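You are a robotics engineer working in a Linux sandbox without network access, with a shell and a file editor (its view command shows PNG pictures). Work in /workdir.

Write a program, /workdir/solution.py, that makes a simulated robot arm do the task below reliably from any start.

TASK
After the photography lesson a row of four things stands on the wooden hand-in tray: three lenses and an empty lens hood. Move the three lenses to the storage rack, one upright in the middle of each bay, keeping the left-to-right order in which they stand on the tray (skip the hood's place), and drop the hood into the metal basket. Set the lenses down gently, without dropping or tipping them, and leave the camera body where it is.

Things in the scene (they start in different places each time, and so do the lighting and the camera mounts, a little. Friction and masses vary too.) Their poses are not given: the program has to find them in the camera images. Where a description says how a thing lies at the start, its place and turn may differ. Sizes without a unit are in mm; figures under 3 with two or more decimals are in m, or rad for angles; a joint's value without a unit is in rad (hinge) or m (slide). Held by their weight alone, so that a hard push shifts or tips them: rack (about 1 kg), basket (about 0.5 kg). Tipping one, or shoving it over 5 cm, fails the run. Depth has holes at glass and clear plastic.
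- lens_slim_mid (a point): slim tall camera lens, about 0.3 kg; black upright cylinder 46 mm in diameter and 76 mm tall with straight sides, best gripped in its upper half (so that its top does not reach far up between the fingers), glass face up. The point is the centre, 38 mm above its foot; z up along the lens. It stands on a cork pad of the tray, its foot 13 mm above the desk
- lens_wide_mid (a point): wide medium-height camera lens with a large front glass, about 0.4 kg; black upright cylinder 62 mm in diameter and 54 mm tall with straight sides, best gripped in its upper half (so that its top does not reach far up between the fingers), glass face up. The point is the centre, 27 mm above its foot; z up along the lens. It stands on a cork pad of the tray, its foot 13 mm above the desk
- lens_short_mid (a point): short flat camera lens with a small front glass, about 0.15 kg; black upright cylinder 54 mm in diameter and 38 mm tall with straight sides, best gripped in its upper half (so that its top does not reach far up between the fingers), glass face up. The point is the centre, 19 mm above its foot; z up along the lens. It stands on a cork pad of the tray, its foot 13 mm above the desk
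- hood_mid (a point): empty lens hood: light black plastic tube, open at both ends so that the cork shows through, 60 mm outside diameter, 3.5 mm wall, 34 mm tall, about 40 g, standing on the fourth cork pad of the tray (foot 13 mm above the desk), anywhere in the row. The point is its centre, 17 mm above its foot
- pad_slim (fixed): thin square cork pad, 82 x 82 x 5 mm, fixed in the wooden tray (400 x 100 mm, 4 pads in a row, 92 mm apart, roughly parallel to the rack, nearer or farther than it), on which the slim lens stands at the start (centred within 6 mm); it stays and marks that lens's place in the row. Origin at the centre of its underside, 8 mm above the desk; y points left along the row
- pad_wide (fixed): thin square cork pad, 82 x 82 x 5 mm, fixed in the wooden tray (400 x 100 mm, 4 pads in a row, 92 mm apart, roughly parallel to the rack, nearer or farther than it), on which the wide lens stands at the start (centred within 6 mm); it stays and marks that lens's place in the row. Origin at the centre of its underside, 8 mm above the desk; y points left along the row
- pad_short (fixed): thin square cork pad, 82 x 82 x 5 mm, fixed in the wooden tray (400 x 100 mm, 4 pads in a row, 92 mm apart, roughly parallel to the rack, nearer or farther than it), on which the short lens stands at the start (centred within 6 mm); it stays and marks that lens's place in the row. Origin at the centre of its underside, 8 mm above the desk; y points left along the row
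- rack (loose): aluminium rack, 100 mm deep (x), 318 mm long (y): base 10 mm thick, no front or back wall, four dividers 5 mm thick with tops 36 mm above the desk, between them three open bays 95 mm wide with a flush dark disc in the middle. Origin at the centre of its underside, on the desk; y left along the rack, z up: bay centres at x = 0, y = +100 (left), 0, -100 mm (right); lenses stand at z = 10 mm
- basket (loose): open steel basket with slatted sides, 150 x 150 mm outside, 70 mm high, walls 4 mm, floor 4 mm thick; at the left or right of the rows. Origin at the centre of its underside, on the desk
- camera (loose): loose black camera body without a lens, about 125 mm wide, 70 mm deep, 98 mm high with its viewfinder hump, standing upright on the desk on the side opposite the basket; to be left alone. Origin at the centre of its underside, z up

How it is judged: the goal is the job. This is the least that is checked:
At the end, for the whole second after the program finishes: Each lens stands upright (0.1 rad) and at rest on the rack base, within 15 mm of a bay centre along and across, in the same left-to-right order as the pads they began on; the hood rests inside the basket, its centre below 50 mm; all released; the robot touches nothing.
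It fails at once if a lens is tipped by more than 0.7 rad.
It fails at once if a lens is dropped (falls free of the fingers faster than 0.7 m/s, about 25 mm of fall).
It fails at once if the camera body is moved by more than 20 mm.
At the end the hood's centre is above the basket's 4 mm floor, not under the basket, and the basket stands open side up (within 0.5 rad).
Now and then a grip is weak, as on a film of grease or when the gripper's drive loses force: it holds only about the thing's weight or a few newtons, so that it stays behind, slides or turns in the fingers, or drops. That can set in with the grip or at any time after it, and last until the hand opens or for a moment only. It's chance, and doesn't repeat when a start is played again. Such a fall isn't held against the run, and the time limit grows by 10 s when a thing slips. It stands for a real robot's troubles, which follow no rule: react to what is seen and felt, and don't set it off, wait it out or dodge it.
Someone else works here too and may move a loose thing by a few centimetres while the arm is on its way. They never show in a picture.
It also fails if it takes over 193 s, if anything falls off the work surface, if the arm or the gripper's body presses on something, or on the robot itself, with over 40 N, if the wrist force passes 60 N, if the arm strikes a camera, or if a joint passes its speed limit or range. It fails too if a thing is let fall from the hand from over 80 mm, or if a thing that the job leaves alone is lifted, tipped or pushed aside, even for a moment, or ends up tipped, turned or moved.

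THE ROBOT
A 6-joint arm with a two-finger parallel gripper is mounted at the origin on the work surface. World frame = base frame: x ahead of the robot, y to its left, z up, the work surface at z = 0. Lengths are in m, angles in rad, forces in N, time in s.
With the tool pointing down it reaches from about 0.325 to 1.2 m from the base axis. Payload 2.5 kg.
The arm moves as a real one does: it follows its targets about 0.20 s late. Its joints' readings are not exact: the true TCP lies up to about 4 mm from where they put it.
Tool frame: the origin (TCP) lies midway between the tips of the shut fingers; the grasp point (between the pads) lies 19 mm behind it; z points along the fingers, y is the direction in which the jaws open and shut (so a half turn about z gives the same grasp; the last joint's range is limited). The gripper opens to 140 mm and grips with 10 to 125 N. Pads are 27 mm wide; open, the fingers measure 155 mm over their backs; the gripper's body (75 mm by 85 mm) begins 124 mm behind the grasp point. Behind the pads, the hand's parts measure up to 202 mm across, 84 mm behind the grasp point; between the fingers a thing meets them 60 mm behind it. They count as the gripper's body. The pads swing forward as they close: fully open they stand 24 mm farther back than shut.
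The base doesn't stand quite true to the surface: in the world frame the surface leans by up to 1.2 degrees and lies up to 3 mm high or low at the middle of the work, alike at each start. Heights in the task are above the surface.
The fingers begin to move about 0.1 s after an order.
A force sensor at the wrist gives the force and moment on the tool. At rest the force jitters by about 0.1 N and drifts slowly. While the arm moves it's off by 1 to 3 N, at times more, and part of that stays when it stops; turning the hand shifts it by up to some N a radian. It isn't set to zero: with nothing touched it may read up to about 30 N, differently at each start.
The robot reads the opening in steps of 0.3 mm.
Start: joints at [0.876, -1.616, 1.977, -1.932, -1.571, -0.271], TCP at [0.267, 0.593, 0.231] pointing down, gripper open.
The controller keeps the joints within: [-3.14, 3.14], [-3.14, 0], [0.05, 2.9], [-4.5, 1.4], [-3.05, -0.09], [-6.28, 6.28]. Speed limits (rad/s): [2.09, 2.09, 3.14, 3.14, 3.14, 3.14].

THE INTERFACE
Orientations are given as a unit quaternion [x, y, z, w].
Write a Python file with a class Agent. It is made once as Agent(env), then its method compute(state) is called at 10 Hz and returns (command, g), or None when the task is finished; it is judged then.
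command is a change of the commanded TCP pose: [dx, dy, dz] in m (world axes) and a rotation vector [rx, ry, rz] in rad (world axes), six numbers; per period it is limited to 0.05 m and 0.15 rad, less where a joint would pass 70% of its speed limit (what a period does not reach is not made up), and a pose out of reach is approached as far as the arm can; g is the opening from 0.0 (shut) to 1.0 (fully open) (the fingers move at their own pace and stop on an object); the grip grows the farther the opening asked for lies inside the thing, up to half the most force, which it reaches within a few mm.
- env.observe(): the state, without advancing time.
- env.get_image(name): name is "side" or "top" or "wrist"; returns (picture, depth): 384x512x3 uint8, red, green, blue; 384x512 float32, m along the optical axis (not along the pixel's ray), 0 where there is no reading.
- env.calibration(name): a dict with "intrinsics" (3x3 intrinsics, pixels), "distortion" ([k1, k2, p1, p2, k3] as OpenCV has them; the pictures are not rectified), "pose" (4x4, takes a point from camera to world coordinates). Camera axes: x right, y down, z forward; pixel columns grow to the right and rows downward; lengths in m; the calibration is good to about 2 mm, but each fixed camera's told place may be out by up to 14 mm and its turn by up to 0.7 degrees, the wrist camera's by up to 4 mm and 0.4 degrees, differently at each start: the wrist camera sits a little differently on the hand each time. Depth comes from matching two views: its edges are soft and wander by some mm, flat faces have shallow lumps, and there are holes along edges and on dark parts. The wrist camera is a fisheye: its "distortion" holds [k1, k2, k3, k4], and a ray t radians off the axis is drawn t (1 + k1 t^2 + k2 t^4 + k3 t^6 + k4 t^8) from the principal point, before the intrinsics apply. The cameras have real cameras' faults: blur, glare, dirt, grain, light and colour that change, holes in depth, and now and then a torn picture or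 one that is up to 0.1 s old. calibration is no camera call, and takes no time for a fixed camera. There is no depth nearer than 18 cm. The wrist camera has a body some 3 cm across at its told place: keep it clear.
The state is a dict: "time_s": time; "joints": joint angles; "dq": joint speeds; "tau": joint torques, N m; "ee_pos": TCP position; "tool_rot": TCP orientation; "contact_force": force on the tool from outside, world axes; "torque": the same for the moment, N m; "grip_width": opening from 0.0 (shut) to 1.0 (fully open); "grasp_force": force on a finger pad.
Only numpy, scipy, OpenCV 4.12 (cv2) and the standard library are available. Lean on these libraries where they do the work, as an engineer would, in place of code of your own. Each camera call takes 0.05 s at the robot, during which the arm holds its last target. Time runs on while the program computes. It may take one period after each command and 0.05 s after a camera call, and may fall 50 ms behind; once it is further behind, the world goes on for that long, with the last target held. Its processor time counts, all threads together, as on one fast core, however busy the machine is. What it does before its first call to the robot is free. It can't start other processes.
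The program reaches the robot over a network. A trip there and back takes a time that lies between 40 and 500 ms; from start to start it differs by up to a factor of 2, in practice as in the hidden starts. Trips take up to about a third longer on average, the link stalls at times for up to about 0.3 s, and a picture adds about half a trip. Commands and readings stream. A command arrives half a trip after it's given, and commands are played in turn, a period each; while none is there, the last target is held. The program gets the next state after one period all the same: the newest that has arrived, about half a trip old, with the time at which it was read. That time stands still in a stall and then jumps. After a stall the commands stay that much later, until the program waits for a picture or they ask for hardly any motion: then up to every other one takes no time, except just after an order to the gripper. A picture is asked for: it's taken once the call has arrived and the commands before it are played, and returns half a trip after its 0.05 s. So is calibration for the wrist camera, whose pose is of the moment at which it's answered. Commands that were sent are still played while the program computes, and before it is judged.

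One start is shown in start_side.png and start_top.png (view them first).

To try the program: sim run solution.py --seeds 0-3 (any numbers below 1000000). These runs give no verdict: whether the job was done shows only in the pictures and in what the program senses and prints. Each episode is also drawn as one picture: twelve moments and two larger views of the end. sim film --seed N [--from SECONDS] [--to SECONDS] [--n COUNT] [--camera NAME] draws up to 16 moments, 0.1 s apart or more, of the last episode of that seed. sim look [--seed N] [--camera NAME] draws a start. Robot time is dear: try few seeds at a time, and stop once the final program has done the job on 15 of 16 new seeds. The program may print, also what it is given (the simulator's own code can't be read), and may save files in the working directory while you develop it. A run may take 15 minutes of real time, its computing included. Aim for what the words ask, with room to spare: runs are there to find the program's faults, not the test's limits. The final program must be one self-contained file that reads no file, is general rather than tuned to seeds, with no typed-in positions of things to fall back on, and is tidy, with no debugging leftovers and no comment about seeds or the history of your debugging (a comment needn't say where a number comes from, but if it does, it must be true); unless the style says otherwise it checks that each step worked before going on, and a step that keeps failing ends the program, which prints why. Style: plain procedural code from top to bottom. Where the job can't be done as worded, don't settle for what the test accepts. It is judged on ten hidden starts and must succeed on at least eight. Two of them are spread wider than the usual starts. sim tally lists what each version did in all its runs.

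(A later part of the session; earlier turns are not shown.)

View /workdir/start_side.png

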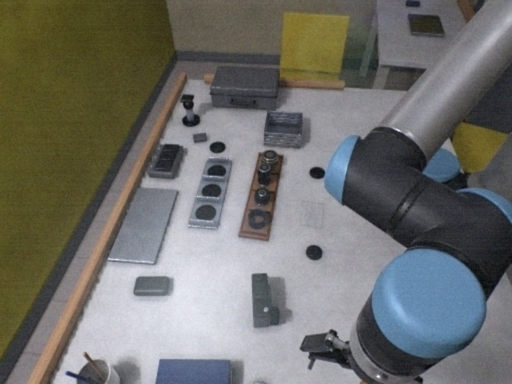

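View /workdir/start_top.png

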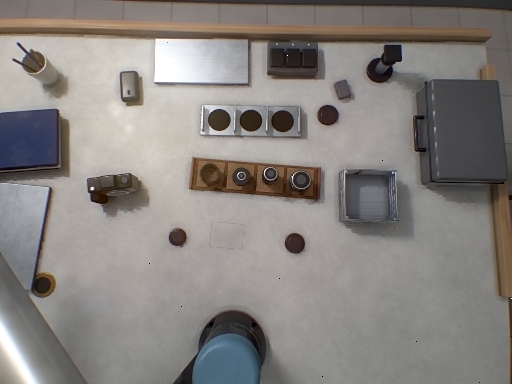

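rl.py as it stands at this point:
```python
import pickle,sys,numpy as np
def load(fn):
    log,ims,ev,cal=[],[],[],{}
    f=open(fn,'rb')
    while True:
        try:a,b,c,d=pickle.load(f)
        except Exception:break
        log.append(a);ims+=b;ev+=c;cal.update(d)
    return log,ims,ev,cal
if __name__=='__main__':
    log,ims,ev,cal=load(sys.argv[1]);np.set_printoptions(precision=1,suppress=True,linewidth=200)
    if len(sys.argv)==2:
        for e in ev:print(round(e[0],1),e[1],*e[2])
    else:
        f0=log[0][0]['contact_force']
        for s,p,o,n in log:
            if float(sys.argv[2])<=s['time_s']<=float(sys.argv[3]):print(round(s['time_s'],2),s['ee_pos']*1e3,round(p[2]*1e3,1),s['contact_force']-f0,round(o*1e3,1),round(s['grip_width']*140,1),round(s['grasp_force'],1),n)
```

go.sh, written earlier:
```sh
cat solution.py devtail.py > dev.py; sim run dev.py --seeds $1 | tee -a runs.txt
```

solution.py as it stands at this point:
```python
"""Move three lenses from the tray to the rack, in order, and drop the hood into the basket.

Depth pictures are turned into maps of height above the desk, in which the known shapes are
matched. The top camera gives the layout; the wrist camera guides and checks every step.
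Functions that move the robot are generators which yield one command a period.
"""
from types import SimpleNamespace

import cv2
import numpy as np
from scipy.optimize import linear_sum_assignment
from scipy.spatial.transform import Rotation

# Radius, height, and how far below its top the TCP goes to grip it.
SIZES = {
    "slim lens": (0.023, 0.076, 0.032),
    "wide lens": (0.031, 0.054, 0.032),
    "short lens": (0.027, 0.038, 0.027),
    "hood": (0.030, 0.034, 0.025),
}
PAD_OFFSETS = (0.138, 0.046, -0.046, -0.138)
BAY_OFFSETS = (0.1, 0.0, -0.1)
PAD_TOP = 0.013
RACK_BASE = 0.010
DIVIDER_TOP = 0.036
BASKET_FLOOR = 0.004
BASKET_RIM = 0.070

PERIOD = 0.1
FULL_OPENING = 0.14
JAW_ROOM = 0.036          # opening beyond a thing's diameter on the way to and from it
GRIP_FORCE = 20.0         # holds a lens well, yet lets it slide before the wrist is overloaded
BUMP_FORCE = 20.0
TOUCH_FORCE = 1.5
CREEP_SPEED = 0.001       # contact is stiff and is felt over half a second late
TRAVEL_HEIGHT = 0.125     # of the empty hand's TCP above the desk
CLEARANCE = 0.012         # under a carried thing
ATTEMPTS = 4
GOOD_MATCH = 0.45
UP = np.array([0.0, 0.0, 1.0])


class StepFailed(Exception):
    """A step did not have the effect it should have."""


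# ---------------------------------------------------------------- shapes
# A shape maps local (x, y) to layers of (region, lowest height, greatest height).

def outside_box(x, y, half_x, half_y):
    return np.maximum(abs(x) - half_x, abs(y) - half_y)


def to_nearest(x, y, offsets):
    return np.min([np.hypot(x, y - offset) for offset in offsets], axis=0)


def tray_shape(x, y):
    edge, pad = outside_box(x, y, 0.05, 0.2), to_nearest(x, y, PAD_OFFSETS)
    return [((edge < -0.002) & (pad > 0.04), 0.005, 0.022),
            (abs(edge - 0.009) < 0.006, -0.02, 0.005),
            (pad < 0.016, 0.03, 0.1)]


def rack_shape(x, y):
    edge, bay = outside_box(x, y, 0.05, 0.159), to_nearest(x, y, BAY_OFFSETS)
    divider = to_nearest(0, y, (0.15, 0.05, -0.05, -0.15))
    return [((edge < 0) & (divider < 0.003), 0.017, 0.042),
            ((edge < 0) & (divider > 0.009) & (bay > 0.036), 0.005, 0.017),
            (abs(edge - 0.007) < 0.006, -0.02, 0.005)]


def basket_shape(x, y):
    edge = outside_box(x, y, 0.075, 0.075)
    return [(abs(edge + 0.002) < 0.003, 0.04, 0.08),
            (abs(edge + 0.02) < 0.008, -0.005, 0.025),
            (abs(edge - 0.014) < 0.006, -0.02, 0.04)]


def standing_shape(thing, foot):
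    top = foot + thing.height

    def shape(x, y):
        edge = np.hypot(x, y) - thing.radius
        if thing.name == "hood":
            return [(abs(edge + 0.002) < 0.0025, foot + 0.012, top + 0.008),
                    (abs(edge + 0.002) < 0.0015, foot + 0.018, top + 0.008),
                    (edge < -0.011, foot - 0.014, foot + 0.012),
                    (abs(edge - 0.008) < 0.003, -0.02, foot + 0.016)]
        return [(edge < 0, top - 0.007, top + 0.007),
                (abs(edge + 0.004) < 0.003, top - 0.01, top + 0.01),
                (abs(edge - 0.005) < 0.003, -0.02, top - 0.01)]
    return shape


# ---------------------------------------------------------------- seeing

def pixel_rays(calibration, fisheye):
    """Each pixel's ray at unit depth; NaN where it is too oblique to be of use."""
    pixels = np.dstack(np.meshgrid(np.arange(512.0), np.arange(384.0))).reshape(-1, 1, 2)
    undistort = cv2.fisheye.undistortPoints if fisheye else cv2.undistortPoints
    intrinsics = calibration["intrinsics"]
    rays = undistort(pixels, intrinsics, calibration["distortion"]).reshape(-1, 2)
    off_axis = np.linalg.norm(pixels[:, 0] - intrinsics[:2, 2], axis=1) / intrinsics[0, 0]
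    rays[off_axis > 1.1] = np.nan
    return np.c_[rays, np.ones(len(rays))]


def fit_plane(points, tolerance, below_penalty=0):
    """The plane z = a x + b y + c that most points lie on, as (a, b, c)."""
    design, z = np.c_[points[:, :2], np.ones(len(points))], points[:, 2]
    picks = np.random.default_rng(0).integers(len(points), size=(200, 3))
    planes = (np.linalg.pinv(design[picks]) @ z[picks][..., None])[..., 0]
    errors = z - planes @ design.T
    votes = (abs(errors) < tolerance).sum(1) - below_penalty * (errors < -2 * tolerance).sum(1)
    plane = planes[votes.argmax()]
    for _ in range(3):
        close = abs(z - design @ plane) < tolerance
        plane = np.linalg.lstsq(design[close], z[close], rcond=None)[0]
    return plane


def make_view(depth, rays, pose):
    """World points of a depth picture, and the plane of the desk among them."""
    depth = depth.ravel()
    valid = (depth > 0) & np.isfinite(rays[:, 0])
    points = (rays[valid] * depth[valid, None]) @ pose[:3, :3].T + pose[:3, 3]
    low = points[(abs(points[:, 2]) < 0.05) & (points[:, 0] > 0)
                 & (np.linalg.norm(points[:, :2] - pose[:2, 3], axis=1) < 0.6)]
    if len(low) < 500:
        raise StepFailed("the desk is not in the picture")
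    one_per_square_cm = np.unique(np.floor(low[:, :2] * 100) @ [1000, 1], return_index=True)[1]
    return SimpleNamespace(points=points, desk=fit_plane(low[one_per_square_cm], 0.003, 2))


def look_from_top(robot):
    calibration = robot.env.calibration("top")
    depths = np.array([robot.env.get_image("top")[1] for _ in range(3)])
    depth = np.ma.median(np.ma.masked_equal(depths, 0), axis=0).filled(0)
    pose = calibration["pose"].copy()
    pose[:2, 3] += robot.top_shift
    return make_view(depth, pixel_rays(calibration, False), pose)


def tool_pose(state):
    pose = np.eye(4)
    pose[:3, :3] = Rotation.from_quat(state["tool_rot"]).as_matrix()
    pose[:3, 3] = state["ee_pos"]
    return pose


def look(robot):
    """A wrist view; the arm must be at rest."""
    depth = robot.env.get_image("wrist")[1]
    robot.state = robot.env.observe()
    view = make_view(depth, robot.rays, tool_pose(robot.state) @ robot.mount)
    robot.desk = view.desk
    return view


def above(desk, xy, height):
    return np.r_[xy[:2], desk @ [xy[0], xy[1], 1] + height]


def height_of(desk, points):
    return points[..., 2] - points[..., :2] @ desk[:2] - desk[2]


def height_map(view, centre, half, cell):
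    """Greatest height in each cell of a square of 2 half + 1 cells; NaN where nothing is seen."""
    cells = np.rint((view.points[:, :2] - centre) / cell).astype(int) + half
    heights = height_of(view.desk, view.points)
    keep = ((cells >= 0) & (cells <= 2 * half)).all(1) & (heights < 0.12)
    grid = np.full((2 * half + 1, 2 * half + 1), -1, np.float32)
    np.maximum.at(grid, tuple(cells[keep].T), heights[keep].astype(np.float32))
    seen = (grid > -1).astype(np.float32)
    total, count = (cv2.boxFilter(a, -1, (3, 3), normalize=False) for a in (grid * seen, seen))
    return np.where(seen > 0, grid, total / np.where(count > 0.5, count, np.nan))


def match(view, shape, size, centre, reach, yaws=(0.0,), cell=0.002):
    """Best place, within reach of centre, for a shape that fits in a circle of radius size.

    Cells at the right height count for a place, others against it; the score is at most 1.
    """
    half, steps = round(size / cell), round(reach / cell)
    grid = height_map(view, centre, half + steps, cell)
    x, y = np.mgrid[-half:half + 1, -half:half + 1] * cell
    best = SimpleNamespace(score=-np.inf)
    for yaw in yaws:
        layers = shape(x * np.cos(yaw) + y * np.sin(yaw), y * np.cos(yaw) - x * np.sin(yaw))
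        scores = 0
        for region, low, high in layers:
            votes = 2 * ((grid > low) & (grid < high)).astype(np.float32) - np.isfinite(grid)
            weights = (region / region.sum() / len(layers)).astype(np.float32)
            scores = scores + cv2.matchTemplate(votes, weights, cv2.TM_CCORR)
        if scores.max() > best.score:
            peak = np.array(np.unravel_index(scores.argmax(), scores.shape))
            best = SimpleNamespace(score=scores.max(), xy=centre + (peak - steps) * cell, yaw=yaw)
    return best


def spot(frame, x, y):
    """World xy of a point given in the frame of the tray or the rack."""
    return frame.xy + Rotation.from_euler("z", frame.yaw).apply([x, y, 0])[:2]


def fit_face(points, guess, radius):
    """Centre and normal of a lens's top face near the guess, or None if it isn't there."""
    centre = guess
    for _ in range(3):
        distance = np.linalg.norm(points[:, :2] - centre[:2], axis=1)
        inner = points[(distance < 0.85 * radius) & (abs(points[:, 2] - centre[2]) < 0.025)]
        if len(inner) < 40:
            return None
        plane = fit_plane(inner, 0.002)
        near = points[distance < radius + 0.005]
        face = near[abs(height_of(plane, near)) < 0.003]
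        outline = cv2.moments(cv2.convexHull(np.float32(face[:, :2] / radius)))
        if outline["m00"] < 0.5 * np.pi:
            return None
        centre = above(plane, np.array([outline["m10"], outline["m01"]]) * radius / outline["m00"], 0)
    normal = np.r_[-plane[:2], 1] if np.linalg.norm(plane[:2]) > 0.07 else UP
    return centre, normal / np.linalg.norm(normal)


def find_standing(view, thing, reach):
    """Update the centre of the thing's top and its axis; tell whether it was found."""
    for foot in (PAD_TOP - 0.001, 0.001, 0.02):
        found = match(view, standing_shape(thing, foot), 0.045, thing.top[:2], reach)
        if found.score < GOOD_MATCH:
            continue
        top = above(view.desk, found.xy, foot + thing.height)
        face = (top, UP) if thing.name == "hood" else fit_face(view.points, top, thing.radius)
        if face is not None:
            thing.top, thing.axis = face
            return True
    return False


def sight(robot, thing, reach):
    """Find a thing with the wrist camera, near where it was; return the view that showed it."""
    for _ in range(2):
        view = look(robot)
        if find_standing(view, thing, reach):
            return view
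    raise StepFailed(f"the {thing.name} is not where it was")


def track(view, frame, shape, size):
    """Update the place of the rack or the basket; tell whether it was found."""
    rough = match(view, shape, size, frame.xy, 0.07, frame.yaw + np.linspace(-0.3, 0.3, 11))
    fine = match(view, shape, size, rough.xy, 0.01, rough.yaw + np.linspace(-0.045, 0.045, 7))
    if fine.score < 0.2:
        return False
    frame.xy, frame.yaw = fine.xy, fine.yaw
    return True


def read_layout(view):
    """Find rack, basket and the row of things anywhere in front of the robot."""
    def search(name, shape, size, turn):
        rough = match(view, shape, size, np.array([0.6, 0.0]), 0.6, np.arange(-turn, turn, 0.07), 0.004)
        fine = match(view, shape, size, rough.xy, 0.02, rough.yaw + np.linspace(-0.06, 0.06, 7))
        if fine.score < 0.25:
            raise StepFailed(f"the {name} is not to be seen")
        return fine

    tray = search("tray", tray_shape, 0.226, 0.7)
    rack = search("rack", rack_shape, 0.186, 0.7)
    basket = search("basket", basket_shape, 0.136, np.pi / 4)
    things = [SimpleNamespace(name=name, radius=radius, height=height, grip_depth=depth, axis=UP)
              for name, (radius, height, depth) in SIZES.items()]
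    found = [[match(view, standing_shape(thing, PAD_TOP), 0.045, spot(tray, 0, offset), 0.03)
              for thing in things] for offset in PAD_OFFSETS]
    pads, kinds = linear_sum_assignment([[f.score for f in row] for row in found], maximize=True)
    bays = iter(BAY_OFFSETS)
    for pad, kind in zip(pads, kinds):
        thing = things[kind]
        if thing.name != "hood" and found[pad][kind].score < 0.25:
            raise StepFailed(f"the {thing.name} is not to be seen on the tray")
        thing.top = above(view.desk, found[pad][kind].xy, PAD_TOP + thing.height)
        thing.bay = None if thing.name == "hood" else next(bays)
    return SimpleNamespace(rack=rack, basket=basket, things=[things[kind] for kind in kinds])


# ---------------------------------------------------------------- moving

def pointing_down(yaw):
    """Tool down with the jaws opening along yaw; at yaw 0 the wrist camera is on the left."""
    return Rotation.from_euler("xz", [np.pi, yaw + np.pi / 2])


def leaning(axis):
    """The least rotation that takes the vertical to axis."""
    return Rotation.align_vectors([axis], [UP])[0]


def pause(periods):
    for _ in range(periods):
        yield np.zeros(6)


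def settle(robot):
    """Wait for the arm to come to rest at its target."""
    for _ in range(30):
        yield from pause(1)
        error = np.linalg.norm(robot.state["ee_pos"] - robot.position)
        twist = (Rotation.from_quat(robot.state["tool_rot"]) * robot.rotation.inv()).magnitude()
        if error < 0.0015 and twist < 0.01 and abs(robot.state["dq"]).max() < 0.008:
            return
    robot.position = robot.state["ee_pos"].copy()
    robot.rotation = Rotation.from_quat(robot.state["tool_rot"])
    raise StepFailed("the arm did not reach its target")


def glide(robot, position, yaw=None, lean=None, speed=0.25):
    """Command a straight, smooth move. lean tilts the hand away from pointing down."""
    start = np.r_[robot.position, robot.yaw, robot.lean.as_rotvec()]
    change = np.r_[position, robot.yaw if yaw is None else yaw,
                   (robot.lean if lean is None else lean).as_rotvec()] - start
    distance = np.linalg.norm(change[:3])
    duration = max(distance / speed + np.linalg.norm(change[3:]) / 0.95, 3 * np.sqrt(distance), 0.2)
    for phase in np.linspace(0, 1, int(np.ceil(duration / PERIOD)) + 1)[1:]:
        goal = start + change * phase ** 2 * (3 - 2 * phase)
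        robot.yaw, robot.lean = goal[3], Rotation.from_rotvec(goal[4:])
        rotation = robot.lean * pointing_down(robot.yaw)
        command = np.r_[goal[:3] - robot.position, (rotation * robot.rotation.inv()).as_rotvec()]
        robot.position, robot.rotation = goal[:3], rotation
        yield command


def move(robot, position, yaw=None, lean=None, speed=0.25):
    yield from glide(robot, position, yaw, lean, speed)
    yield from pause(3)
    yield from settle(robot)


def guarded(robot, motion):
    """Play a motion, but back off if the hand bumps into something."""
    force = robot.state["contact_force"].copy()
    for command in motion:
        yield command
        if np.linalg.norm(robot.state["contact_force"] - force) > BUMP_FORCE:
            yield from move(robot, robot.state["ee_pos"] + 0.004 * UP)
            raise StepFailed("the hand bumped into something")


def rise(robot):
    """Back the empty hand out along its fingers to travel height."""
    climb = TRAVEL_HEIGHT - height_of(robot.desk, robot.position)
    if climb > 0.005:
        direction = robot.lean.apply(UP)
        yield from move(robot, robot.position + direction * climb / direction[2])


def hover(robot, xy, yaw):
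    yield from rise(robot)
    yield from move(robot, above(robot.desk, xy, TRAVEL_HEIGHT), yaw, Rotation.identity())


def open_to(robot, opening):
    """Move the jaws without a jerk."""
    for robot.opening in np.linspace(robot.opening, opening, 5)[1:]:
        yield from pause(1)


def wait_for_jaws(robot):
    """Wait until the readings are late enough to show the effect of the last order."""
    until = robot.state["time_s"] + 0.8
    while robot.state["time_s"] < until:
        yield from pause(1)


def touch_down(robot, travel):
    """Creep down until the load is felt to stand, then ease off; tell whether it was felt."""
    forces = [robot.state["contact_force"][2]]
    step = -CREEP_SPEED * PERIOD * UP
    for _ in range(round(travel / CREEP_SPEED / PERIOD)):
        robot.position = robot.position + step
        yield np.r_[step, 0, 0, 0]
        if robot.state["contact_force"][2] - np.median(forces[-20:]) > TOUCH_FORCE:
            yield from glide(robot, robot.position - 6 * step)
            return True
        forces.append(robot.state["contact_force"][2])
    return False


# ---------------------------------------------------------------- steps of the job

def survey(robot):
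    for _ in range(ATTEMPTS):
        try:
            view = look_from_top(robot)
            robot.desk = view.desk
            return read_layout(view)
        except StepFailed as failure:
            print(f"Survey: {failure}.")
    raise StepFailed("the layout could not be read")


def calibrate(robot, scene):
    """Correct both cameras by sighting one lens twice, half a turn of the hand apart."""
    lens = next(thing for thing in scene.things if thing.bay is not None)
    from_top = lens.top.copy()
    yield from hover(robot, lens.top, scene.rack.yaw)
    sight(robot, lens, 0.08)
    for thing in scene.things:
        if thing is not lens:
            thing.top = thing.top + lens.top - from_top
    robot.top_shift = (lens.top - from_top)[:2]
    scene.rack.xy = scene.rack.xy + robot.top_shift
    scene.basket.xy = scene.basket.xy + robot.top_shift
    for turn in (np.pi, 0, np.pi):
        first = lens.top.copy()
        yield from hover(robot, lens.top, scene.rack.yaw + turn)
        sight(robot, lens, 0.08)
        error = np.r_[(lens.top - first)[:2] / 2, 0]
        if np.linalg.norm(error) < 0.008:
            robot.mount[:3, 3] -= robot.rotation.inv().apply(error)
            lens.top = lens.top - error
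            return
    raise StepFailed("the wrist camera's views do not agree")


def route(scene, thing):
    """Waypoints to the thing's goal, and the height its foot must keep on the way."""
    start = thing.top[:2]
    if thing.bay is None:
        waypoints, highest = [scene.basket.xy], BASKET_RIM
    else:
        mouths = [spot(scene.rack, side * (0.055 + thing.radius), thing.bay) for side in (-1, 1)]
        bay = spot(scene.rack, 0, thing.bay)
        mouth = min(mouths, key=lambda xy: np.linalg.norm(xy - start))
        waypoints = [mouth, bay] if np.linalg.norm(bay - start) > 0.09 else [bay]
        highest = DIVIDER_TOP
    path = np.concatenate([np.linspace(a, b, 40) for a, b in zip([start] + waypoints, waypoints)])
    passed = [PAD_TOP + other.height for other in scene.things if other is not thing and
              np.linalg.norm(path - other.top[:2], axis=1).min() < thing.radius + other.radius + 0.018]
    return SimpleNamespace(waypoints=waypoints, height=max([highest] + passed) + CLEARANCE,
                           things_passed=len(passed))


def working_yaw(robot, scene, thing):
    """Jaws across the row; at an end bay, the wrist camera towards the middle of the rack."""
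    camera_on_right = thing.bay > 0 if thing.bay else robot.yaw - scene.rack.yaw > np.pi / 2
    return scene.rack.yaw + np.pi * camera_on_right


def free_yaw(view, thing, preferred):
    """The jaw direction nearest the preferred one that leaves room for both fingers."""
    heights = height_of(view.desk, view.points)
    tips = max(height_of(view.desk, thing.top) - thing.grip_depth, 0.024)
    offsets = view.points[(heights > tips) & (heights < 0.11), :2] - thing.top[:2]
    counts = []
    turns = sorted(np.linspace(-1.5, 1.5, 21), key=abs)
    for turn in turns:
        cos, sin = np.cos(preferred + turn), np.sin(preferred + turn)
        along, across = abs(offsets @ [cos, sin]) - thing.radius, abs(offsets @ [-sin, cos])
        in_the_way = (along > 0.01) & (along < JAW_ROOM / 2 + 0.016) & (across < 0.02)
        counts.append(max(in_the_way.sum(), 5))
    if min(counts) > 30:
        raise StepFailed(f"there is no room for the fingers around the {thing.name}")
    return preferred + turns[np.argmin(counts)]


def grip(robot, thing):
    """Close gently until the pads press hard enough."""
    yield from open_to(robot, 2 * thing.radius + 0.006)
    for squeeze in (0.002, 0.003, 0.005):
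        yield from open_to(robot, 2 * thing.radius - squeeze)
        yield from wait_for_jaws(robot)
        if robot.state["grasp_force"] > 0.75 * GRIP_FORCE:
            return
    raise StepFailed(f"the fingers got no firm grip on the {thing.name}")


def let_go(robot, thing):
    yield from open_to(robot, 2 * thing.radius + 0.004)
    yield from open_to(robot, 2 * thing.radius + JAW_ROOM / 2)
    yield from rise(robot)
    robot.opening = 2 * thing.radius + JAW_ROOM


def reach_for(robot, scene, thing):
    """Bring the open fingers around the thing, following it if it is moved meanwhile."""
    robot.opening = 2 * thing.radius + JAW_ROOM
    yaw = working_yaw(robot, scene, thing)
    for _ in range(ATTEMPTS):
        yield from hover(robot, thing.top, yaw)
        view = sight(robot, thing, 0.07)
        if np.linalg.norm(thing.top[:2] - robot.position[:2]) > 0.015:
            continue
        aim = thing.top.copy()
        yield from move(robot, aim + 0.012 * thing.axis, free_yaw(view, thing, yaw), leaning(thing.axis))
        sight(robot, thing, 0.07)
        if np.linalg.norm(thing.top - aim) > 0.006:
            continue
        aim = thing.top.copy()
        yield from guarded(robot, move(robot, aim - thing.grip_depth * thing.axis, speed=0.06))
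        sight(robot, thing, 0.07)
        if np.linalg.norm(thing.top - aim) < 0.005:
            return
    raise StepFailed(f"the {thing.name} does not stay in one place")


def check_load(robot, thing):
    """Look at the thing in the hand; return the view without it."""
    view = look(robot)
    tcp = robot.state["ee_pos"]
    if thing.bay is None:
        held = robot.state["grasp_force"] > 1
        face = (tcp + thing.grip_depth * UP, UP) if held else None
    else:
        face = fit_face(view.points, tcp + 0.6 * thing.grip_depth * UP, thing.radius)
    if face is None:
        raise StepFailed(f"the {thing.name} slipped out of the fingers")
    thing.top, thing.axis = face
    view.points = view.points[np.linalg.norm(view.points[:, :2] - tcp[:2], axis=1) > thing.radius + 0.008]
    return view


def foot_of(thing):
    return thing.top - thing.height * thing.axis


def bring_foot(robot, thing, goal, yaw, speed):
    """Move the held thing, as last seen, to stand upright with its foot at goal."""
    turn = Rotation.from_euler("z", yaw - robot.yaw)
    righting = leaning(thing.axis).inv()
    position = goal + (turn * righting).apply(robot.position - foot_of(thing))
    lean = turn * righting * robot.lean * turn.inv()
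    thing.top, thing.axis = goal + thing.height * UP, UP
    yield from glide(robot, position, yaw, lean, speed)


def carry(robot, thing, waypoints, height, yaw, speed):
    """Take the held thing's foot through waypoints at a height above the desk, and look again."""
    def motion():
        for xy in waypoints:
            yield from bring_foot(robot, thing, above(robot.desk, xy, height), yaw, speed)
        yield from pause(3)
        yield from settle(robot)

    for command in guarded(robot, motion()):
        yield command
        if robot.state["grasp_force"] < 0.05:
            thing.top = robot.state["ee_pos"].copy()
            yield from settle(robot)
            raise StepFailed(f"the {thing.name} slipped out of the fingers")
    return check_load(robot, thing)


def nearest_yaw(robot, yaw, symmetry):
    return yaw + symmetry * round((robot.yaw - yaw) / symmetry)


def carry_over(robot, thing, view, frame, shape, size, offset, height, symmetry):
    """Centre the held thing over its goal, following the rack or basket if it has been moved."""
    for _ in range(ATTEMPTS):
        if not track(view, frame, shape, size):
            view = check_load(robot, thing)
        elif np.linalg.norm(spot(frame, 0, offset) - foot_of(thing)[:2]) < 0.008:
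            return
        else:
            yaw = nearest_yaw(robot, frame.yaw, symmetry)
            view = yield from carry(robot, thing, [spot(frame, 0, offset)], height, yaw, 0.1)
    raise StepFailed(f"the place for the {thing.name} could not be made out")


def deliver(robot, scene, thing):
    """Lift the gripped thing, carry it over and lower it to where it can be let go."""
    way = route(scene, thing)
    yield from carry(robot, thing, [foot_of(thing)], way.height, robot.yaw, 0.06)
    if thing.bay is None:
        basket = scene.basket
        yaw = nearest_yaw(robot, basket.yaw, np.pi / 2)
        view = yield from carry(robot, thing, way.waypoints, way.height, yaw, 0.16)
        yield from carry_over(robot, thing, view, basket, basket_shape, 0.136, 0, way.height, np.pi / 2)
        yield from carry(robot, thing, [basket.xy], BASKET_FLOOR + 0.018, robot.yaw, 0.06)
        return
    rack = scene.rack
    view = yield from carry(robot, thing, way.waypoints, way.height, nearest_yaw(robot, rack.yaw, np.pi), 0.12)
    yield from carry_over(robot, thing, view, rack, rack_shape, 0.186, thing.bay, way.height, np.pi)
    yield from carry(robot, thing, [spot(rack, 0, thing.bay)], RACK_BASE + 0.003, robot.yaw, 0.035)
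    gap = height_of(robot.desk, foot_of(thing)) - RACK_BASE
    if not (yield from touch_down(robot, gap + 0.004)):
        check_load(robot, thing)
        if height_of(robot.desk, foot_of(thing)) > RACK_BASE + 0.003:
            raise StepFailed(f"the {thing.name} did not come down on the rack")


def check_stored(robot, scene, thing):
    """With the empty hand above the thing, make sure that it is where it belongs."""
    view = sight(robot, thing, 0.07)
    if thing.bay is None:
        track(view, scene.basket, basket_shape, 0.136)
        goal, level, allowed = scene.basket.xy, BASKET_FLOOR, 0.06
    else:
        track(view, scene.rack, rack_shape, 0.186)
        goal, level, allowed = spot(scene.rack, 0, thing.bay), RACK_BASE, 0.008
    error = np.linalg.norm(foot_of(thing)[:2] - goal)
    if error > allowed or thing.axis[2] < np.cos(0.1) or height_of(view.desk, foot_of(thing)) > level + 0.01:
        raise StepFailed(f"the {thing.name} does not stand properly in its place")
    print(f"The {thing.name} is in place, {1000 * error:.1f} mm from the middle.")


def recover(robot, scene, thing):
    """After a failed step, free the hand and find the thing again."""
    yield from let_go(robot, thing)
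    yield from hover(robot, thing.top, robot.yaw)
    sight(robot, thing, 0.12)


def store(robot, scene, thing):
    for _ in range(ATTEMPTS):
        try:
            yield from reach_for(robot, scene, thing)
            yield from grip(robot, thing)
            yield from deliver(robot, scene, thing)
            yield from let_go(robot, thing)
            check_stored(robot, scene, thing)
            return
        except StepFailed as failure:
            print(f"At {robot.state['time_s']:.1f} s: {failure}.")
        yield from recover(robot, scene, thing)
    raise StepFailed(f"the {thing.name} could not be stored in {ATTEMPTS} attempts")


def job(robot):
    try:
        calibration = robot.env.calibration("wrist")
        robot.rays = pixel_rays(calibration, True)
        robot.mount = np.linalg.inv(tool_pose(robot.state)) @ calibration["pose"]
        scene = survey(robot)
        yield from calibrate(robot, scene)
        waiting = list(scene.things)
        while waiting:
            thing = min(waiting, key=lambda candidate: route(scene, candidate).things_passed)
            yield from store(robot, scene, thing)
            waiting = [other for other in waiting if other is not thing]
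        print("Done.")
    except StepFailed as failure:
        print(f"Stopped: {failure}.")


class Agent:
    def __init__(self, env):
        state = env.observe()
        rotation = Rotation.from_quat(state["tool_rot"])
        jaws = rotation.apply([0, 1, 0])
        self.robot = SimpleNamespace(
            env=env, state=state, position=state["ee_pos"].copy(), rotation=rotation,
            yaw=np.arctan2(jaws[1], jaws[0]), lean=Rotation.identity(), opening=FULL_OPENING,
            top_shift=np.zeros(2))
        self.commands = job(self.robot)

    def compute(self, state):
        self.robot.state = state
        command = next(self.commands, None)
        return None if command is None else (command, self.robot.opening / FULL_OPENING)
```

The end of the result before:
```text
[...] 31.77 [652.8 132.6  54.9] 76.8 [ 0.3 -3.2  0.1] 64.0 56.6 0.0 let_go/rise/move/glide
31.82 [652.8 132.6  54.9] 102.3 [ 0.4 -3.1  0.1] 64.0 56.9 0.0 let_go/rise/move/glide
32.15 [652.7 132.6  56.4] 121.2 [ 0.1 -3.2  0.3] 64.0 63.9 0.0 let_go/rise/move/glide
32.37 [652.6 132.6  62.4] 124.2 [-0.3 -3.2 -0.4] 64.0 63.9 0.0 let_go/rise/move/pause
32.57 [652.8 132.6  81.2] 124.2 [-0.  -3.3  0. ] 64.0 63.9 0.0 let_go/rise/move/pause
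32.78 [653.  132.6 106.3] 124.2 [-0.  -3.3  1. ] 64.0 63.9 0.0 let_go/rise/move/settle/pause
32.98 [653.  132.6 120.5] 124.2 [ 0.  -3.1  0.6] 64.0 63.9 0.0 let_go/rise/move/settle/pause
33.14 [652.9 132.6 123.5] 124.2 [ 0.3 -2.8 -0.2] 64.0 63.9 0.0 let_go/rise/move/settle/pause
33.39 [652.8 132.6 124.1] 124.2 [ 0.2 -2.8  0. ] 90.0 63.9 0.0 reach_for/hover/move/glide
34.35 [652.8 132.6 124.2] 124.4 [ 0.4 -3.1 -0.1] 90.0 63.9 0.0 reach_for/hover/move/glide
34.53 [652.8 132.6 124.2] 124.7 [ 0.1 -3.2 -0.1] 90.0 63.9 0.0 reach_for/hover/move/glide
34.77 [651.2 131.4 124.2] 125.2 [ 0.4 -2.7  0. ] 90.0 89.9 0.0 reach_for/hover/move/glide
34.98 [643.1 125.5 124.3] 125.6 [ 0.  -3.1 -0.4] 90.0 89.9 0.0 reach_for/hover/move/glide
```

```bash
cd /workdir; python3 - <<'E'
s=open('solution.py').read()
s=s.replace("(0.002, 0.003, 0.005)","(0.0037, 0.005)")
old=s[s.index("        yield from hover(robot, thing.top, yaw)\n        view = sight"):s.index("        sight(robot, thing, 0.07)\n        if np.linalg.norm(thing.top - aim) < 0.005")]
new='''        aim = thing.top.copy()
        if np.linalg.norm(aim[:2] - robot.position[:2]) > 0.015 or robot.position[2] < aim[2] \\
                or abs(yaw - robot.yaw) > 0.35:
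            yield from rise(robot)
            yield from glide(robot, above(robot.desk, aim, TRAVEL_HEIGHT), yaw, Rotation.identity())
        yield from guarded(robot, move(robot, aim + 0.014 * thing.axis, yaw, leaning(thing.axis)))
        view = sight(robot, thing, 0.07)
        yaw = free_yaw(view, thing, yaw)
        if np.linalg.norm(thing.top - aim) > 0.012 or abs(yaw - robot.yaw) > 0.01:
            continue
        aim = thing.top.copy()
        yield from glide(robot, aim + 0.008 * thing.axis)
        yield from guarded(robot, move(robot, aim - thing.grip_depth * thing.axis, speed=0.06))
'''
s=s.replace(old,new)
s=s.replace("for foot in (PAD_TOP - 0.001, 0.001, 0.02):","for foot in (PAD_TOP - 0.001, 0.001, 0.02):")
s=s.replace("max(distance / speed + np.linalg.norm(change[3:]) / 0.95,","max(np.hypot(distance / speed, np.linalg.norm(change[3:]) / 0.95),")
open('solution.py','w').write(s)
E
time bash go.sh 2-9 | tee last.txt
```

```text
seed 2: ran (105.09 s, 0.67 s of it while the program computed)
  peaks (forces smoothed over 0.04 s; joint_speed as a share of its limit): {'wrist_N': 2.18, 'joint_speed': 0.44}
  printed:
    data/r_176910818.pkl
    At 29.3 s: the short lens does not stay in one place.
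    At 53.1 s: the short lens does not stay in one place.
    At 76.5 s: the short lens does not stay in one place.
    At 99.7 s: the short lens does not stay in one place.
    Stopped: the short lens could not be stored in 4 attempts.
seed 3: ran (127.67 s, 1.12 s of it while the program computed)
  peaks (forces smoothed over 0.04 s; joint_speed as a share of its limit): {'wrist_N': 8.27, 'joint_speed': 0.43}; upsets: ['rack was moved 25 mm at 5.5 s']
  printed:
    data/r_176910803.pkl
    The slim lens is in place, 2.0 mm from the middle.
    At 54.2 s: the hood does not stay in one place.
    At 76.8 s: the hood does not stay in one place.
    At 99.3 s: the hood does not stay in one place.
    At 121.9 s: the hood does not stay in one place.
    Stopped: the hood could not be stored in 4 attempts.
seed 4: ran (104.14 s, 0.74 s of it while the program computed)
  peaks (forces smoothed over 0.04 s; joint_speed as a share of its limit): {'wrist_N': 2.44, 'joint_speed': 0.44}
  printed:
    data/r_176910808.pkl
    At 30.5 s: the hood does not stay in one place.
    At 52.7 s: the hood does not stay in one place.
    At 75.7 s: the hood does not stay in one place.
    At 98.9 s: the hood does not stay in one place.
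    Stopped: the hood could not be stored in 4 attempts.
seed 5: ran (97.62 s, 0.72 s of it while the program computed)
  peaks (forces smoothed over 0.04 s; joint_speed as a share of its limit): {'wrist_N': 1.09, 'joint_speed': 0.44}
  printed:
    data/r_176910831.pkl
    At 28.9 s: the short lens does not stay in one place.
    At 50.0 s: the short lens does not stay in one place.
    At 71.2 s: the short lens does not stay in one place.
    At 92.5 s: the short lens does not stay in one place.
    Stopped: the short lens could not be stored in 4 attempts.
seed 6: ran (130.89 s, 1.27 s of it while the program computed)
  peaks (forces smoothed over 0.04 s; joint_speed as a share of its limit): {'wrist_N': 7.31, 'joint_speed': 0.43}
  printed:
    data/r_178037962.pkl
    At 19.1 s: the slim lens slipped out of the fingers.
    At 29.4 s: the fingers got no firm grip on the slim lens.
    The slim lens is in place, 2.9 mm from the middle.
    At 69.1 s: the wide lens does not stay in one place.
    At 87.8 s: the wide lens does not stay in one place.
    At 106.7 s: the wide lens does not stay in one place.
    At 126.0 s: the wide lens does not stay in one place.
    Stopped: the wide lens could not be stored in 4 attempts.
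seed 7: ran (99.44 s, 1.25 s of it while the program computed)
  peaks (forces smoothed over 0.04 s; joint_speed as a share of its limit): {'wrist_N': 0.82, 'joint_speed': 0.44}
  printed:
    data/r_178081890.pkl
    At 29.7 s: the wide lens does not stay in one place.
    At 51.3 s: the wide lens does not stay in one place.
    At 72.7 s: the wide lens does not stay in one place.
    At 94.1 s: the wide lens does not stay in one place.
    Stopped: the wide lens could not be stored in 4 attempts.
seed 8: ran (123.12 s, 1.25 s of it while the program computed)
  peaks (forces smoothed over 0.04 s; joint_speed as a share of its limit): {'wrist_N': 8.05, 'joint_speed': 0.43}; upsets: ['rack was moved 16 mm at 22.5 s']
  printed:
    data/r_178104562.pkl
    The slim lens is in place, 1.8 mm from the middle.
    At 54.9 s: the wide lens does not stay in one place.
    At 75.6 s: the wide lens does not stay in one place.
    At 96.6 s: the wide lens does not stay in one place.
    At 117.7 s: the wide lens does not stay in one place.
    Stopped: the wide lens could not be stored in 4 attempts.
seed 9: ran (119.19 s, 1.38 s of it while the program computed)
  peaks (forces smoothed over 0.04 s; joint_speed as a share of its limit): {'wrist_N': 6.21, 'joint_speed': 0.44}; upsets: ['rack was moved 22 mm at 21.0 s']
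  printed:
    data/r_178438951.pkl
    The slim lens is in place, 1.5 mm from the middle.
    At 53.5 s: the wide lens does not stay in one place.
    At 73.8 s: the wide lens does not stay in one place.
    At 93.9 s: the wide lens does not stay in one place.
    At 114.0 s: the wide lens does not stay in one place.
    Stopped: the wide lens could not be stored in 4 attempts.
seed 2 drawn, picture: /workdir/pics/film_15_2.png
seed 3 drawn, picture: /workdir/pics/film_15_3.png
seed 4 drawn, picture: /workdir/pics/film_15_4.png
seed 5 drawn, picture: /workdir/pics/film_15_5.png
seed 6 drawn, picture: /workdir/pics/film_15_6.png
seed 7 drawn, picture: /workdir/pics/film_15_7.png
seed 8 drawn, picture: /workdir/pics/film_15_8.png
seed 9 drawn, picture: /workdir/pics/film_15_9.png
8 run

real	5m5.409s
user	0m0.067s
sys	0m0.014s
```

```bash
cd /workdir; python3 rl.py data/r_176910818.pkl | head -14;  python3 rl.py data/r_176910818.pkl 10 22 | awk 'NR%4==0'; python3 rl.py data/r_178037962.pkl | head -14; python3 rl.py data/r_178037962.pkl 16 31 | awk 'NR%2==0'
```

```text
7.1 find_standing short lens True [480.7, -1.8, 53.8] [0.0, 0.0, 1.0] foot 13.2
12.1 find_standing short lens True [481.5, 2.8, 53.8] [0.0, 0.0, 1.0] foot 13.1
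14.4 find_standing short lens True [481.0, 1.3, 53.3] [0.0, 0.0, 1.0] foot 13.1
19.4 find_standing short lens True [481.6, 1.3, 53.2] [0.0, 0.0, 1.0] foot 13.2
24.2 find_standing short lens True [481.0, 1.0, 53.2] [0.0, 0.0, 1.0] foot 12.9
29.3 find_standing short lens True [481.5, 0.4, 53.3] [0.0, 0.0, 1.0] foot 13.2
33.3 find_standing short lens True [481.3, 0.4, 53.8] [0.0, 0.0, 1.0] foot 13.0
38.3 find_standing short lens True [481.2, 1.1, 53.2] [0.0, 0.0, 1.0] foot 13.1
43.2 find_standing short lens True [481.5, 1.2, 53.3] [0.0, 0.0, 1.0] foot 13.2
48.2 find_standing short lens True [481.5, 0.7, 53.1] [0.0, 0.0, 1.0] foot 12.9
53.1 find_standing short lens True [481.9, 0.7, 53.2] [0.0, 0.0, 1.0] foot 13.0
56.9 find_standing short lens True [481.5, 0.5, 53.7] [0.0, 0.0, 1.0] foot 12.9
61.7 find_standing short lens True [481.2, 1.8, 53.2] [0.0, 0.0, 1.0] foot 13.1
66.6 find_standing short lens True [481.4, 1.4, 53.3] [0.0, 0.0, 1.0] foot 13.1
10.35 [482.2  -1.1 128.4] 127.6 [-0.7  0.1 -0.3] 140.0 139.9 0.0 calibrate/hover/move/glide
10.75 [481.1  -1.6 127.8] 127.6 [-0.3  0.3 -0.3] 140.0 139.9 0.0 calibrate/hover/move/settle/pause
11.09 [480.8  -1.8 127.7] 127.6 [-0.7  0.   0.1] 140.0 139.9 0.0 calibrate/hover/move/settle/pause
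12.27 [480.7  -1.8 127.6] 108.7 [-0.5 -0.1  0.3] 90.0 139.9 0.0 store/reach_for/guarded
12.69 [480.9  -1.8 125.6] 70.4 [-0.7 -0.5  0.7] 90.0 111.6 0.0 store/reach_for/guarded
13.08 [481.1  -0.7  96.9] 67.8 [-0.7  0.2 -0.1] 90.0 89.9 0.0 store/reach_for/guarded
13.48 [481.    0.4  69.6] 67.8 [-1.   0.  -0.2] 90.0 89.9 0.0 store/reach_for/guarded
14.54 [481.1   0.5  67.8] 77.1 [-0.7  0.2 -0.2] 90.0 89.9 0.0 store/reach_for/rise/move/glide
14.94 [481.1   0.5  68.2] 117.9 [-0.6 -0.1 -0.5] 90.0 89.9 0.0 store/reach_for/rise/move/glide
15.34 [481.2   0.4  90.8] 127.2 [-0.7  0.4  0.4] 90.0 89.9 0.0 store/reach_for/rise/move/pause
15.73 [481.3   0.4 120.4] 127.2 [-0.5  0.2  0.6] 90.0 89.9 0.0 store/reach_for/rise/move/settle/pause
16.15 [481.1   0.5 127.1] 127.2 [-0.9  0.2  0.2] 90.0 89.9 0.0 store/reach_for/glide
16.53 [481.1   0.5 127.2] 127.2 [-0.7  0.3  0.3] 90.0 89.9 0.0 store/reach_for/glide
16.93 [481.1   0.6 127.2] 124.6 [-1.1 -0.5  0.5] 90.0 89.9 0.0 store/reach_for/guarded
17.27 [481.    1.  127.2] 86.2 [-0.2  0.5 -0. ] 90.0 89.9 0.0 store/reach_for/guarded
17.75 [481.2   1.3 120.5] 67.3 [-1.   0.  -0.7] 90.0 89.9 0.0 store/reach_for/guarded
18.04 [481.2   1.2  94.1] 67.3 [-0.9 -0.5  0.5] 90.0 89.9 0.0 store/reach_for/guarded
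18.55 [481.    1.3  67.8] 67.3 [-0.8  0.7 -0.4] 90.0 89.9 0.0 store/reach_for/guarded
19.68 [481.    1.3  67.3] 97.2 [-0.8  0.5 -0.1] 90.0 89.9 0.0 store/reach_for/rise/move/glide
20.02 [480.9   1.4  70.9] 127.1 [-0.9 -0.  -0.4] 90.0 89.9 0.0 store/reach_for/rise/move/glide
20.45 [481.2   1.2 108.4] 127.1 [-0.5  0.2  0.7] 90.0 89.9 0.0 store/reach_for/rise/move/settle/pause
20.88 [481.1   1.3 126.6] 127.1 [-0.8  0.2 -0.1] 90.0 89.9 0.0 store/reach_for/rise/move/settle/pause
21.28 [481.    1.3 127.1] 127.1 [-0.7  0.5 -0.3] 90.0 89.9 0.0 store/reach_for/glide
21.62 [481.    1.3 127.1] 127.1 [-0.7  0.6 -0.2] 90.0 89.9 0.0 store/reach_for/glide
6.2 find_standing slim lens True [480.8, 75.9, 95.2] [0.0, 0.0, 1.0] foot 14.0
11.9 find_standing slim lens True [481.9, 75.9, 95.2] [0.0, 0.0, 1.0] foot 13.9
13.8 find_standing slim lens True [480.8, 75.9, 95.2] [0.0, 0.0, 1.0] foot 14.0
16.1 find_standing slim lens True [480.7, 76.6, 94.8] [0.0, 0.0, 1.0] foot 14.0
22.4 find_standing slim lens True [480.9, 75.9, 95.2] [0.0, 0.0, 1.0] foot 14.0
24.3 find_standing slim lens True [481.2, 75.9, 95.2] [0.0, 0.0, 1.0] foot 14.1
26.5 find_standing slim lens True [480.8, 76.2, 94.9] [0.0, 0.0, 1.0] foot 13.9
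32.9 find_standing slim lens True [481.3, 76.2, 95.1] [0.0, 0.0, 1.0] foot 13.8
34.6 find_standing slim lens True [481.5, 76.5, 95.2] [0.0, 0.0, 1.0] foot 14.1
36.9 find_standing slim lens True [481.1, 76.4, 94.8] [0.0, 0.0, 1.0] foot 14.1
40.5 check_load slim lens [1.0, -1.2, 31.4] [0.0, 0.0, 1.0] foot 47.2 F 22.5 43.1
43.9 check_load slim lens [0.7, -1.6, 31.2] [0.0, 0.0, 1.0] foot 49.2 F 22.5 43.1
43.9 track True [680.1, -28.1] -0.02
46.3 check_load slim lens [0.8, -1.1, 31.3] [0.0, 0.0, 1.0] foot 13.3 F 22.5 43.1
16.28 [480.8  75.9  63.2] 63.2 [-0.4 -1.7  0.2] 59.5 82.1 0.0 store/grip/open_to/pause
16.48 [480.8  75.9  63.2] 63.2 [-0.5 -1.7  0.2] 49.6 82.1 0.0 store/grip/open_to/pause
16.67 [480.8  75.9  63.2] 63.2 [-0.4 -1.8  0.1] 44.7 67.0 0.0 store/grip/open_to/pause
16.88 [480.8  75.9  63.2] 63.2 [-0.4 -1.6  0.1] 42.3 52.0 0.0 store/grip/wait_for_jaws/pause
17.05 [480.8  75.9  63.2] 63.2 [-0.4 -1.7  0.2] 42.3 47.1 0.0 store/grip/wait_for_jaws/pause
17.28 [481.   75.9  63.4] 63.2 [-2.5 -1.3  6. ] 42.3 43.1 22.8 store/grip/wait_for_jaws/pause
17.48 [480.8  75.9  63.3] 63.2 [-1.8 -1.4  2.6] 42.3 43.1 22.6 store/grip/wait_for_jaws/pause
17.68 [480.9  75.9  63.3] 65.7 [-1.7 -1.3  2.6] 42.3 43.1 22.6 store/deliver/carry
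17.79 [480.8  75.9  63.2] 80.2 [-1.7 -1.6  2.7] 42.3 43.1 22.6 store/deliver/carry
18.08 [480.6  76.   63.5] 94.7 [-1.4 -1.8 -1.7] 42.3 43.1 22.4 store/deliver/carry
18.27 [480.5  76.   68.5] 97.2 [-0.5 -1.9 -2.3] 42.3 43.1 20.7 store/deliver/carry
18.48 [480.8  75.9  82. ] 97.2 [-0.1 -2.2 -0.8] 42.3 42.8 15.1 store/deliver/carry
18.68 [480.9  75.9  91.8] 97.2 [-0.4 -2.3  0.5] 42.3 42.2 0.0 store/deliver/carry/settle/pause
18.87 [480.9  75.9  96.3] 97.2 [-0.9 -2.  -0.3] 42.3 42.2 0.0 store/deliver/carry/settle/pause
19.07 [480.8  75.9  97.1] 97.2 [-0.6 -1.9 -0. ] 44.2 42.2 0.0 store/recover/let_go/open_to/pause
19.26 [480.8  75.9  97.2] 97.2 [-0.5 -1.8 -0.1] 48.1 42.2 0.0 store/recover/let_go/open_to/pause
19.46 [480.8  75.9  97.2] 97.2 [-0.3 -1.8 -0.1] 53.5 42.2 0.0 store/recover/let_go/open_to/pause
19.68 [480.8  75.9  97.2] 97.2 [-0.4 -1.8 -0.1] 60.5 46.0 0.0 store/recover/let_go/open_to/pause
19.82 [480.8  75.9  97.2] 99.6 [-0.4 -1.8 -0.2] 64.0 48.0 0.0 store/recover/let_go/rise/move/glide
20.07 [480.8  75.9  97.2] 113.5 [-0.5 -1.6 -0. ] 64.0 56.6 0.0 store/recover/let_go/rise/move/glide
20.15 [480.8  75.9  97.2] 127.4 [-0.4 -1.6  0.1] 64.0 59.8 0.0 store/recover/let_go/rise/move/glide
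20.42 [480.7  75.9  98.3] 129.8 [-0.3 -1.4 -0.3] 64.0 63.9 0.0 store/recover/let_go/rise/move/pause
20.6 [480.7  75.9 104.6] 129.8 [-0.9 -2.2 -0. ] 64.0 63.9 0.0 store/recover/let_go/rise/move/pause
20.86 [480.9  75.9 120.8] 129.8 [-1.1 -2.   0.8] 64.0 63.9 0.0 store/recover/let_go/rise/move/settle/pause
21.07 [480.9  75.9 128.4] 129.8 [-0.5 -2.1  0. ] 64.0 63.9 0.0 store/recover/let_go/rise/move/settle/pause
21.24 [480.9  75.9 129.6] 129.8 [-0.4 -1.9 -0.1] 64.0 63.9 0.0 store/recover/let_go/rise/move/settle/pause
21.39 [480.8  75.9 129.7] 129.8 [-0.4 -1.9  0. ] 82.0 63.9 0.0 store/recover/hover/move/glide
21.68 [480.8  75.9 129.8] 129.8 [-0.3 -1.9 -0.1] 82.0 63.9 0.0 store/recover/hover/move/pause
21.88 [480.8  75.9 129.8] 129.8 [-0.4 -2.   0.2] 82.0 81.5 0.0 store/recover/hover/move/settle/pause
22.56 [480.9  75.9 129.8] 122.6 [-0.6 -1.9 -0.1] 82.0 82.1 0.0 store/reach_for/guarded
22.73 [480.9  75.9 129.8] 111.4 [-0.7 -1.8  0. ] 82.0 82.1 0.0 store/reach_for/guarded
22.9 [480.9  75.9 129. ] 109.2 [-0.7 -1.6  0.1] 82.0 82.1 0.0 store/reach_for/guarded
23.13 [481.   75.9 124.1] 109.2 [-1.  -2.1  0. ] 82.0 82.1 0.0 store/reach_for/guarded
23.34 [480.9  75.9 114.3] 109.2 [-0.6 -1.7 -0. ] 82.0 82.1 0.0 store/reach_for/guarded
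23.49 [480.9  75.9 110.5] 109.2 [-0.9 -1.9 -0.1] 82.0 82.1 0.0 store/reach_for/guarded
23.76 [480.9  75.9 109.3] 107.7 [-0.7 -2.   0.1] 82.0 82.1 0.0 store/reach_for/glide
24.43 [480.9  75.9 109.3] 103.2 [-0.8 -2.1 -0.1] 82.0 82.1 0.0 store/reach_for/glide
24.64 [480.9  75.9 109.2] 95.3 [-0.7 -1.9  0.3] 82.0 82.1 0.0 store/reach_for/guarded
24.88 [481.1  75.9 106.7] 79.0 [-0.6 -2.1  0.2] 82.0 82.1 0.0 store/reach_for/guarded
25.02 [481.1  75.9 103.9] 65.4 [-0.5 -1.9  0.1] 82.0 82.1 0.0 store/reach_for/guarded
25.26 [481.3  75.9  94.8] 63.2 [-0.5 -1.8  0.6] 82.0 82.1 0.0 store/reach_for/guarded
25.48 [481.2  75.9  78.3] 63.2 [-0.4 -1.8  0.4] 82.0 82.1 0.0 store/reach_for/guarded
25.68 [481.1  75.9  66.9] 63.2 [-0.8 -2.  -0.3] 82.0 82.1 0.0 store/reach_for/guarded
25.88 [481.1  75.9  63.8] 63.2 [-0.5 -2.1 -0.1] 82.0 82.1 0.0 store/reach_for/guarded
26.56 [481.1  75.9  63.2] 63.2 [-0.7 -2.   0.1] 67.0 82.1 0.0 store/grip/open_to/pause
26.78 [481.2  75.9  63.2] 63.2 [-0.9 -2.   0.1] 52.0 82.1 0.0 store/grip/open_to/pause
26.96 [481.1  75.9  63.2] 63.2 [-0.6 -2.   0.1] 47.2 74.6 0.0 store/grip/open_to/pause
27.15 [481.2  75.9  63.2] 63.2 [-0.6 -2.  -0.1] 42.3 60.7 0.0 store/grip/open_to/pause
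27.32 [481.1  75.9  63.2] 63.2 [-0.7 -2.   0.1] 42.3 51.2 0.0 store/grip/wait_for_jaws/pause
27.57 [481.1  75.9  63.2] 63.2 [-0.4 -2.   0.2] 42.3 44.8 0.2 store/grip/wait_for_jaws/pause
27.75 [481.3  75.9  63.4] 63.2 [-3.5 -1.7  6.6] 42.3 43.1 22.8 store/grip/wait_for_jaws/pause
27.98 [481.2  75.9  63.3] 63.2 [-1.7 -2.1  2.5] 42.3 43.1 22.6 store/grip/wait_for_jaws/pause
28.18 [481.1  75.9  63.2] 63.2 [-1.8 -2.1  1.7] 41.6 43.6 14.5 store/grip/open_to/pause
28.33 [481.1  75.9  63.2] 63.2 [-1.8 -2.1  1.4] 41.0 43.6 14.5 store/grip/open_to/pause
28.57 [481.1  75.9  63.2] 63.2 [-1.7 -2.   1.5] 41.0 43.6 14.5 store/grip/wait_for_jaws/pause
28.76 [481.1  75.9  63.2] 63.2 [-1.6 -2.1  1.6] 41.0 43.6 14.5 store/grip/wait_for_jaws/pause
28.95 [481.1  75.9  63.2] 63.2 [-1.7 -2.   1.5] 41.0 43.6 14.5 store/grip/wait_for_jaws/pause
29.16 [481.1  75.9  63.2] 63.2 [-1.7 -2.2  1.4] 41.0 43.6 14.5 store/grip/wait_for_jaws/pause
29.37 [481.1  75.9  63.3] 63.2 [-1.8 -2.1  1.5] 43.3 43.6 14.5 store/recover/let_go/open_to/pause
29.58 [481.1  75.9  63.2] 63.2 [-1.6 -2.1  1.6] 47.8 43.6 14.5 store/recover/let_go/open_to/pause
29.73 [481.1  75.9  63.2] 63.2 [-1.7 -2.1  1.6] 53.5 43.6 14.5 store/recover/let_go/open_to/pause
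29.98 [481.1  75.9  63.2] 63.2 [-0.4 -2.  -0.2] 60.5 45.4 0.1 store/recover/let_go/open_to/pause
30.17 [481.1  75.9  63.2] 66.1 [-0.9 -2.  -0.1] 64.0 50.0 0.0 store/recover/let_go/rise/move/glide
30.38 [481.2  75.9  63.2] 84.3 [-0.9 -2.1  0.1] 64.0 56.9 0.0 store/recover/let_go/rise/move/glide
30.57 [481.1  75.9  63.2] 108.8 [-0.9 -1.9 -0.2] 64.0 63.9 0.0 store/recover/let_go/rise/move/glide
30.77 [481.   75.9  67.2] 127.0 [-0.8 -2.1 -1. ] 64.0 63.9 0.0 store/recover/let_go/rise/move/glide
30.93 [481.1  75.9  78.9] 129.9 [-0.4 -1.9 -0.1] 64.0 63.9 0.0 store/recover/let_go/rise/move/pause
```

```bash
cd /workdir; cat > off2.py <<'E'
import glob,copy,solution as S,numpy as np
from rl import load
for fn in sorted(glob.glob('data/r_17[2-9]*.pkl')):
    log,ims,ev,cal=load(fn);c=cal['top']
    dep=np.ma.median(np.ma.masked_equal([x[2] for x in ims[:3]],0),axis=0).filled(0)
    v=S.make_view(dep,S.pixel_rays(c,False),c['pose']);sc=S.read_layout(v)
    tr=S.match(v,S.tray_shape,.226,np.array([.6,0]),.6,np.arange(-.7,.7,.07),.004)
    print(fn,'tray %.2f rack %.2f basket %.2f'%(tr.score,sc.rack.score,sc.basket.score),tr.xy,round(tr.yaw,2),sc.rack.xy,round(sc.rack.yaw,2),[round(float(S.match(v,S.standing_shape(t,.013),.045,t.top[:2],.01).score),2) for t in sc.things])
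    rays=S.pixel_rays(cal['wrist'],True);st={}
    for n,im,dep,s,m in ims[3:]:
        v=S.make_view(dep,rays,S.tool_pose(s)@m)
        for t in copy.deepcopy(sc.things):
            if np.linalg.norm(t.top[:2]-s['ee_pos'][:2])<.04 and s['grasp_force']<1:
                sco=S.match(v,S.standing_shape(t,.012),.045,t.top[:2],.07).score
                if S.find_standing(v,t,.07):
                    d=np.linalg.norm(v.points[:,:2]-t.top[:2],axis=1)
                    if t.bay is None:
                        r=v.points[(abs(d-.028)<.004)&(abs(v.points[:,0]-t.top[0])<.02)];q=np.percentile(S.height_of(v.desk,r),90)*1e3
                    else:
                        i=v.points[d<.85*t.radius];q=np.mean(abs(S.height_of(S.fit_plane(i,.002),i))<.002)
                    st.setdefault(t.name,[]).append((sco,q))
                else: print('miss',t.name,sco)
    for k,a in st.items(): print('    ',k,len(a),np.min(a,0).round(2),np.max(a,0).round(2))
E
python3 off2.py
```

```text
data/r_172425175.pkl tray 0.72 rack 0.71 basket 0.89 [ 0.472 -0.044] -0.07 [0.664 0.03 ] 0.03 [0.41, 0.79, 0.65, 0.51]
     slim lens 5 [0.73 0.91] [0.81 0.98]
     short lens 3 [0.82 0.85] [0.96 0.98]
     wide lens 3 [0.82 0.93] [0.84 0.99]
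     hood 3 [ 0.91 45.76] [ 0.97 46.59]
data/r_172425206.pkl tray 0.72 rack 0.74 basket 0.86 [0.6   0.072] 0.07 [0.412 0.134] 0.0 [0.63, 0.61, 0.7, 0.87]
     wide lens 5 [0.83 0.92] [0.85 0.99]
     slim lens 3 [0.81 0.92] [0.83 0.98]
     hood 3 [ 0.91 45.79] [ 0.95 46.84]
     short lens 3 [0.85 0.9 ] [0.93 0.97]
data/r_176910803.pkl tray 0.74 rack 0.74 basket 0.88 [0.652 0.032] 0.0 [0.46  0.008] -0.07 [0.6, 0.67, 0.64, 0.67]
     slim lens 4 [0.8  0.93] [0.83 0.98]
     hood 20 [ 0.89 45.48] [ 0.96 47.23]
data/r_176910808.pkl tray 0.74 rack 0.73 basket 0.78 [ 0.46  -0.036] -0.07 [ 0.64  -0.056] -0.07 [0.48, 0.55, 0.56, 0.53]
     short lens 2 [0.91 0.88] [0.94 0.88]
     hood 20 [ 0.9  45.97] [ 0.98 47.22]
data/r_176910818.pkl tray 0.71 rack 0.64 basket 0.89 [ 0.476 -0.136] -0.07 [ 0.676 -0.082] -0.07 [0.79, 0.4, 0.5, 0.6]
     short lens 22 [0.86 0.85] [0.93 0.97]
data/r_176910831.pkl tray 0.71 rack 0.69 basket 0.89 [0.664 0.088] -0.07 [0.494 0.144] -0.09 [0.65, 0.75, 0.57, 0.47]
     short lens 22 [0.82 0.86] [0.95 0.97]
data/r_178037962.pkl tray 0.72 rack 0.71 basket 0.79 [ 0.476 -0.068] 0.0 [ 0.674 -0.032] -0.05 [0.41, 0.63, 0.49, 0.79]
     slim lens 10 [0.8  0.91] [0.84 0.99]
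     wide lens 20 [0.79 0.9 ] [0.85 0.98]
data/r_178081890.pkl tray 0.74 rack 0.75 basket 0.86 [0.66  0.016] -0.07 [0.478 0.018] 0.07 [0.68, 0.67, 0.59, 0.7]
     wide lens 22 [0.82 0.91] [0.85 0.98]
data/r_178104562.pkl tray 0.76 rack 0.69 basket 0.86 [0.44  0.148] 0.07 [0.642 0.072] -0.02 [0.45, 0.83, 0.59, 0.39]
     slim lens 4 [0.77 0.92] [0.83 0.98]
     wide lens 20 [0.81 0.89] [0.85 0.98]
data/r_178438951.pkl tray 0.70 rack 0.68 basket 0.87 [0.688 0.128] 0.07 [0.5   0.052] 0.07 [0.57, 0.69, 0.55, 0.74]
     slim lens 4 [0.81 0.94] [0.83 0.99]
     wide lens 20 [0.76 0.91] [0.84 0.98]
```

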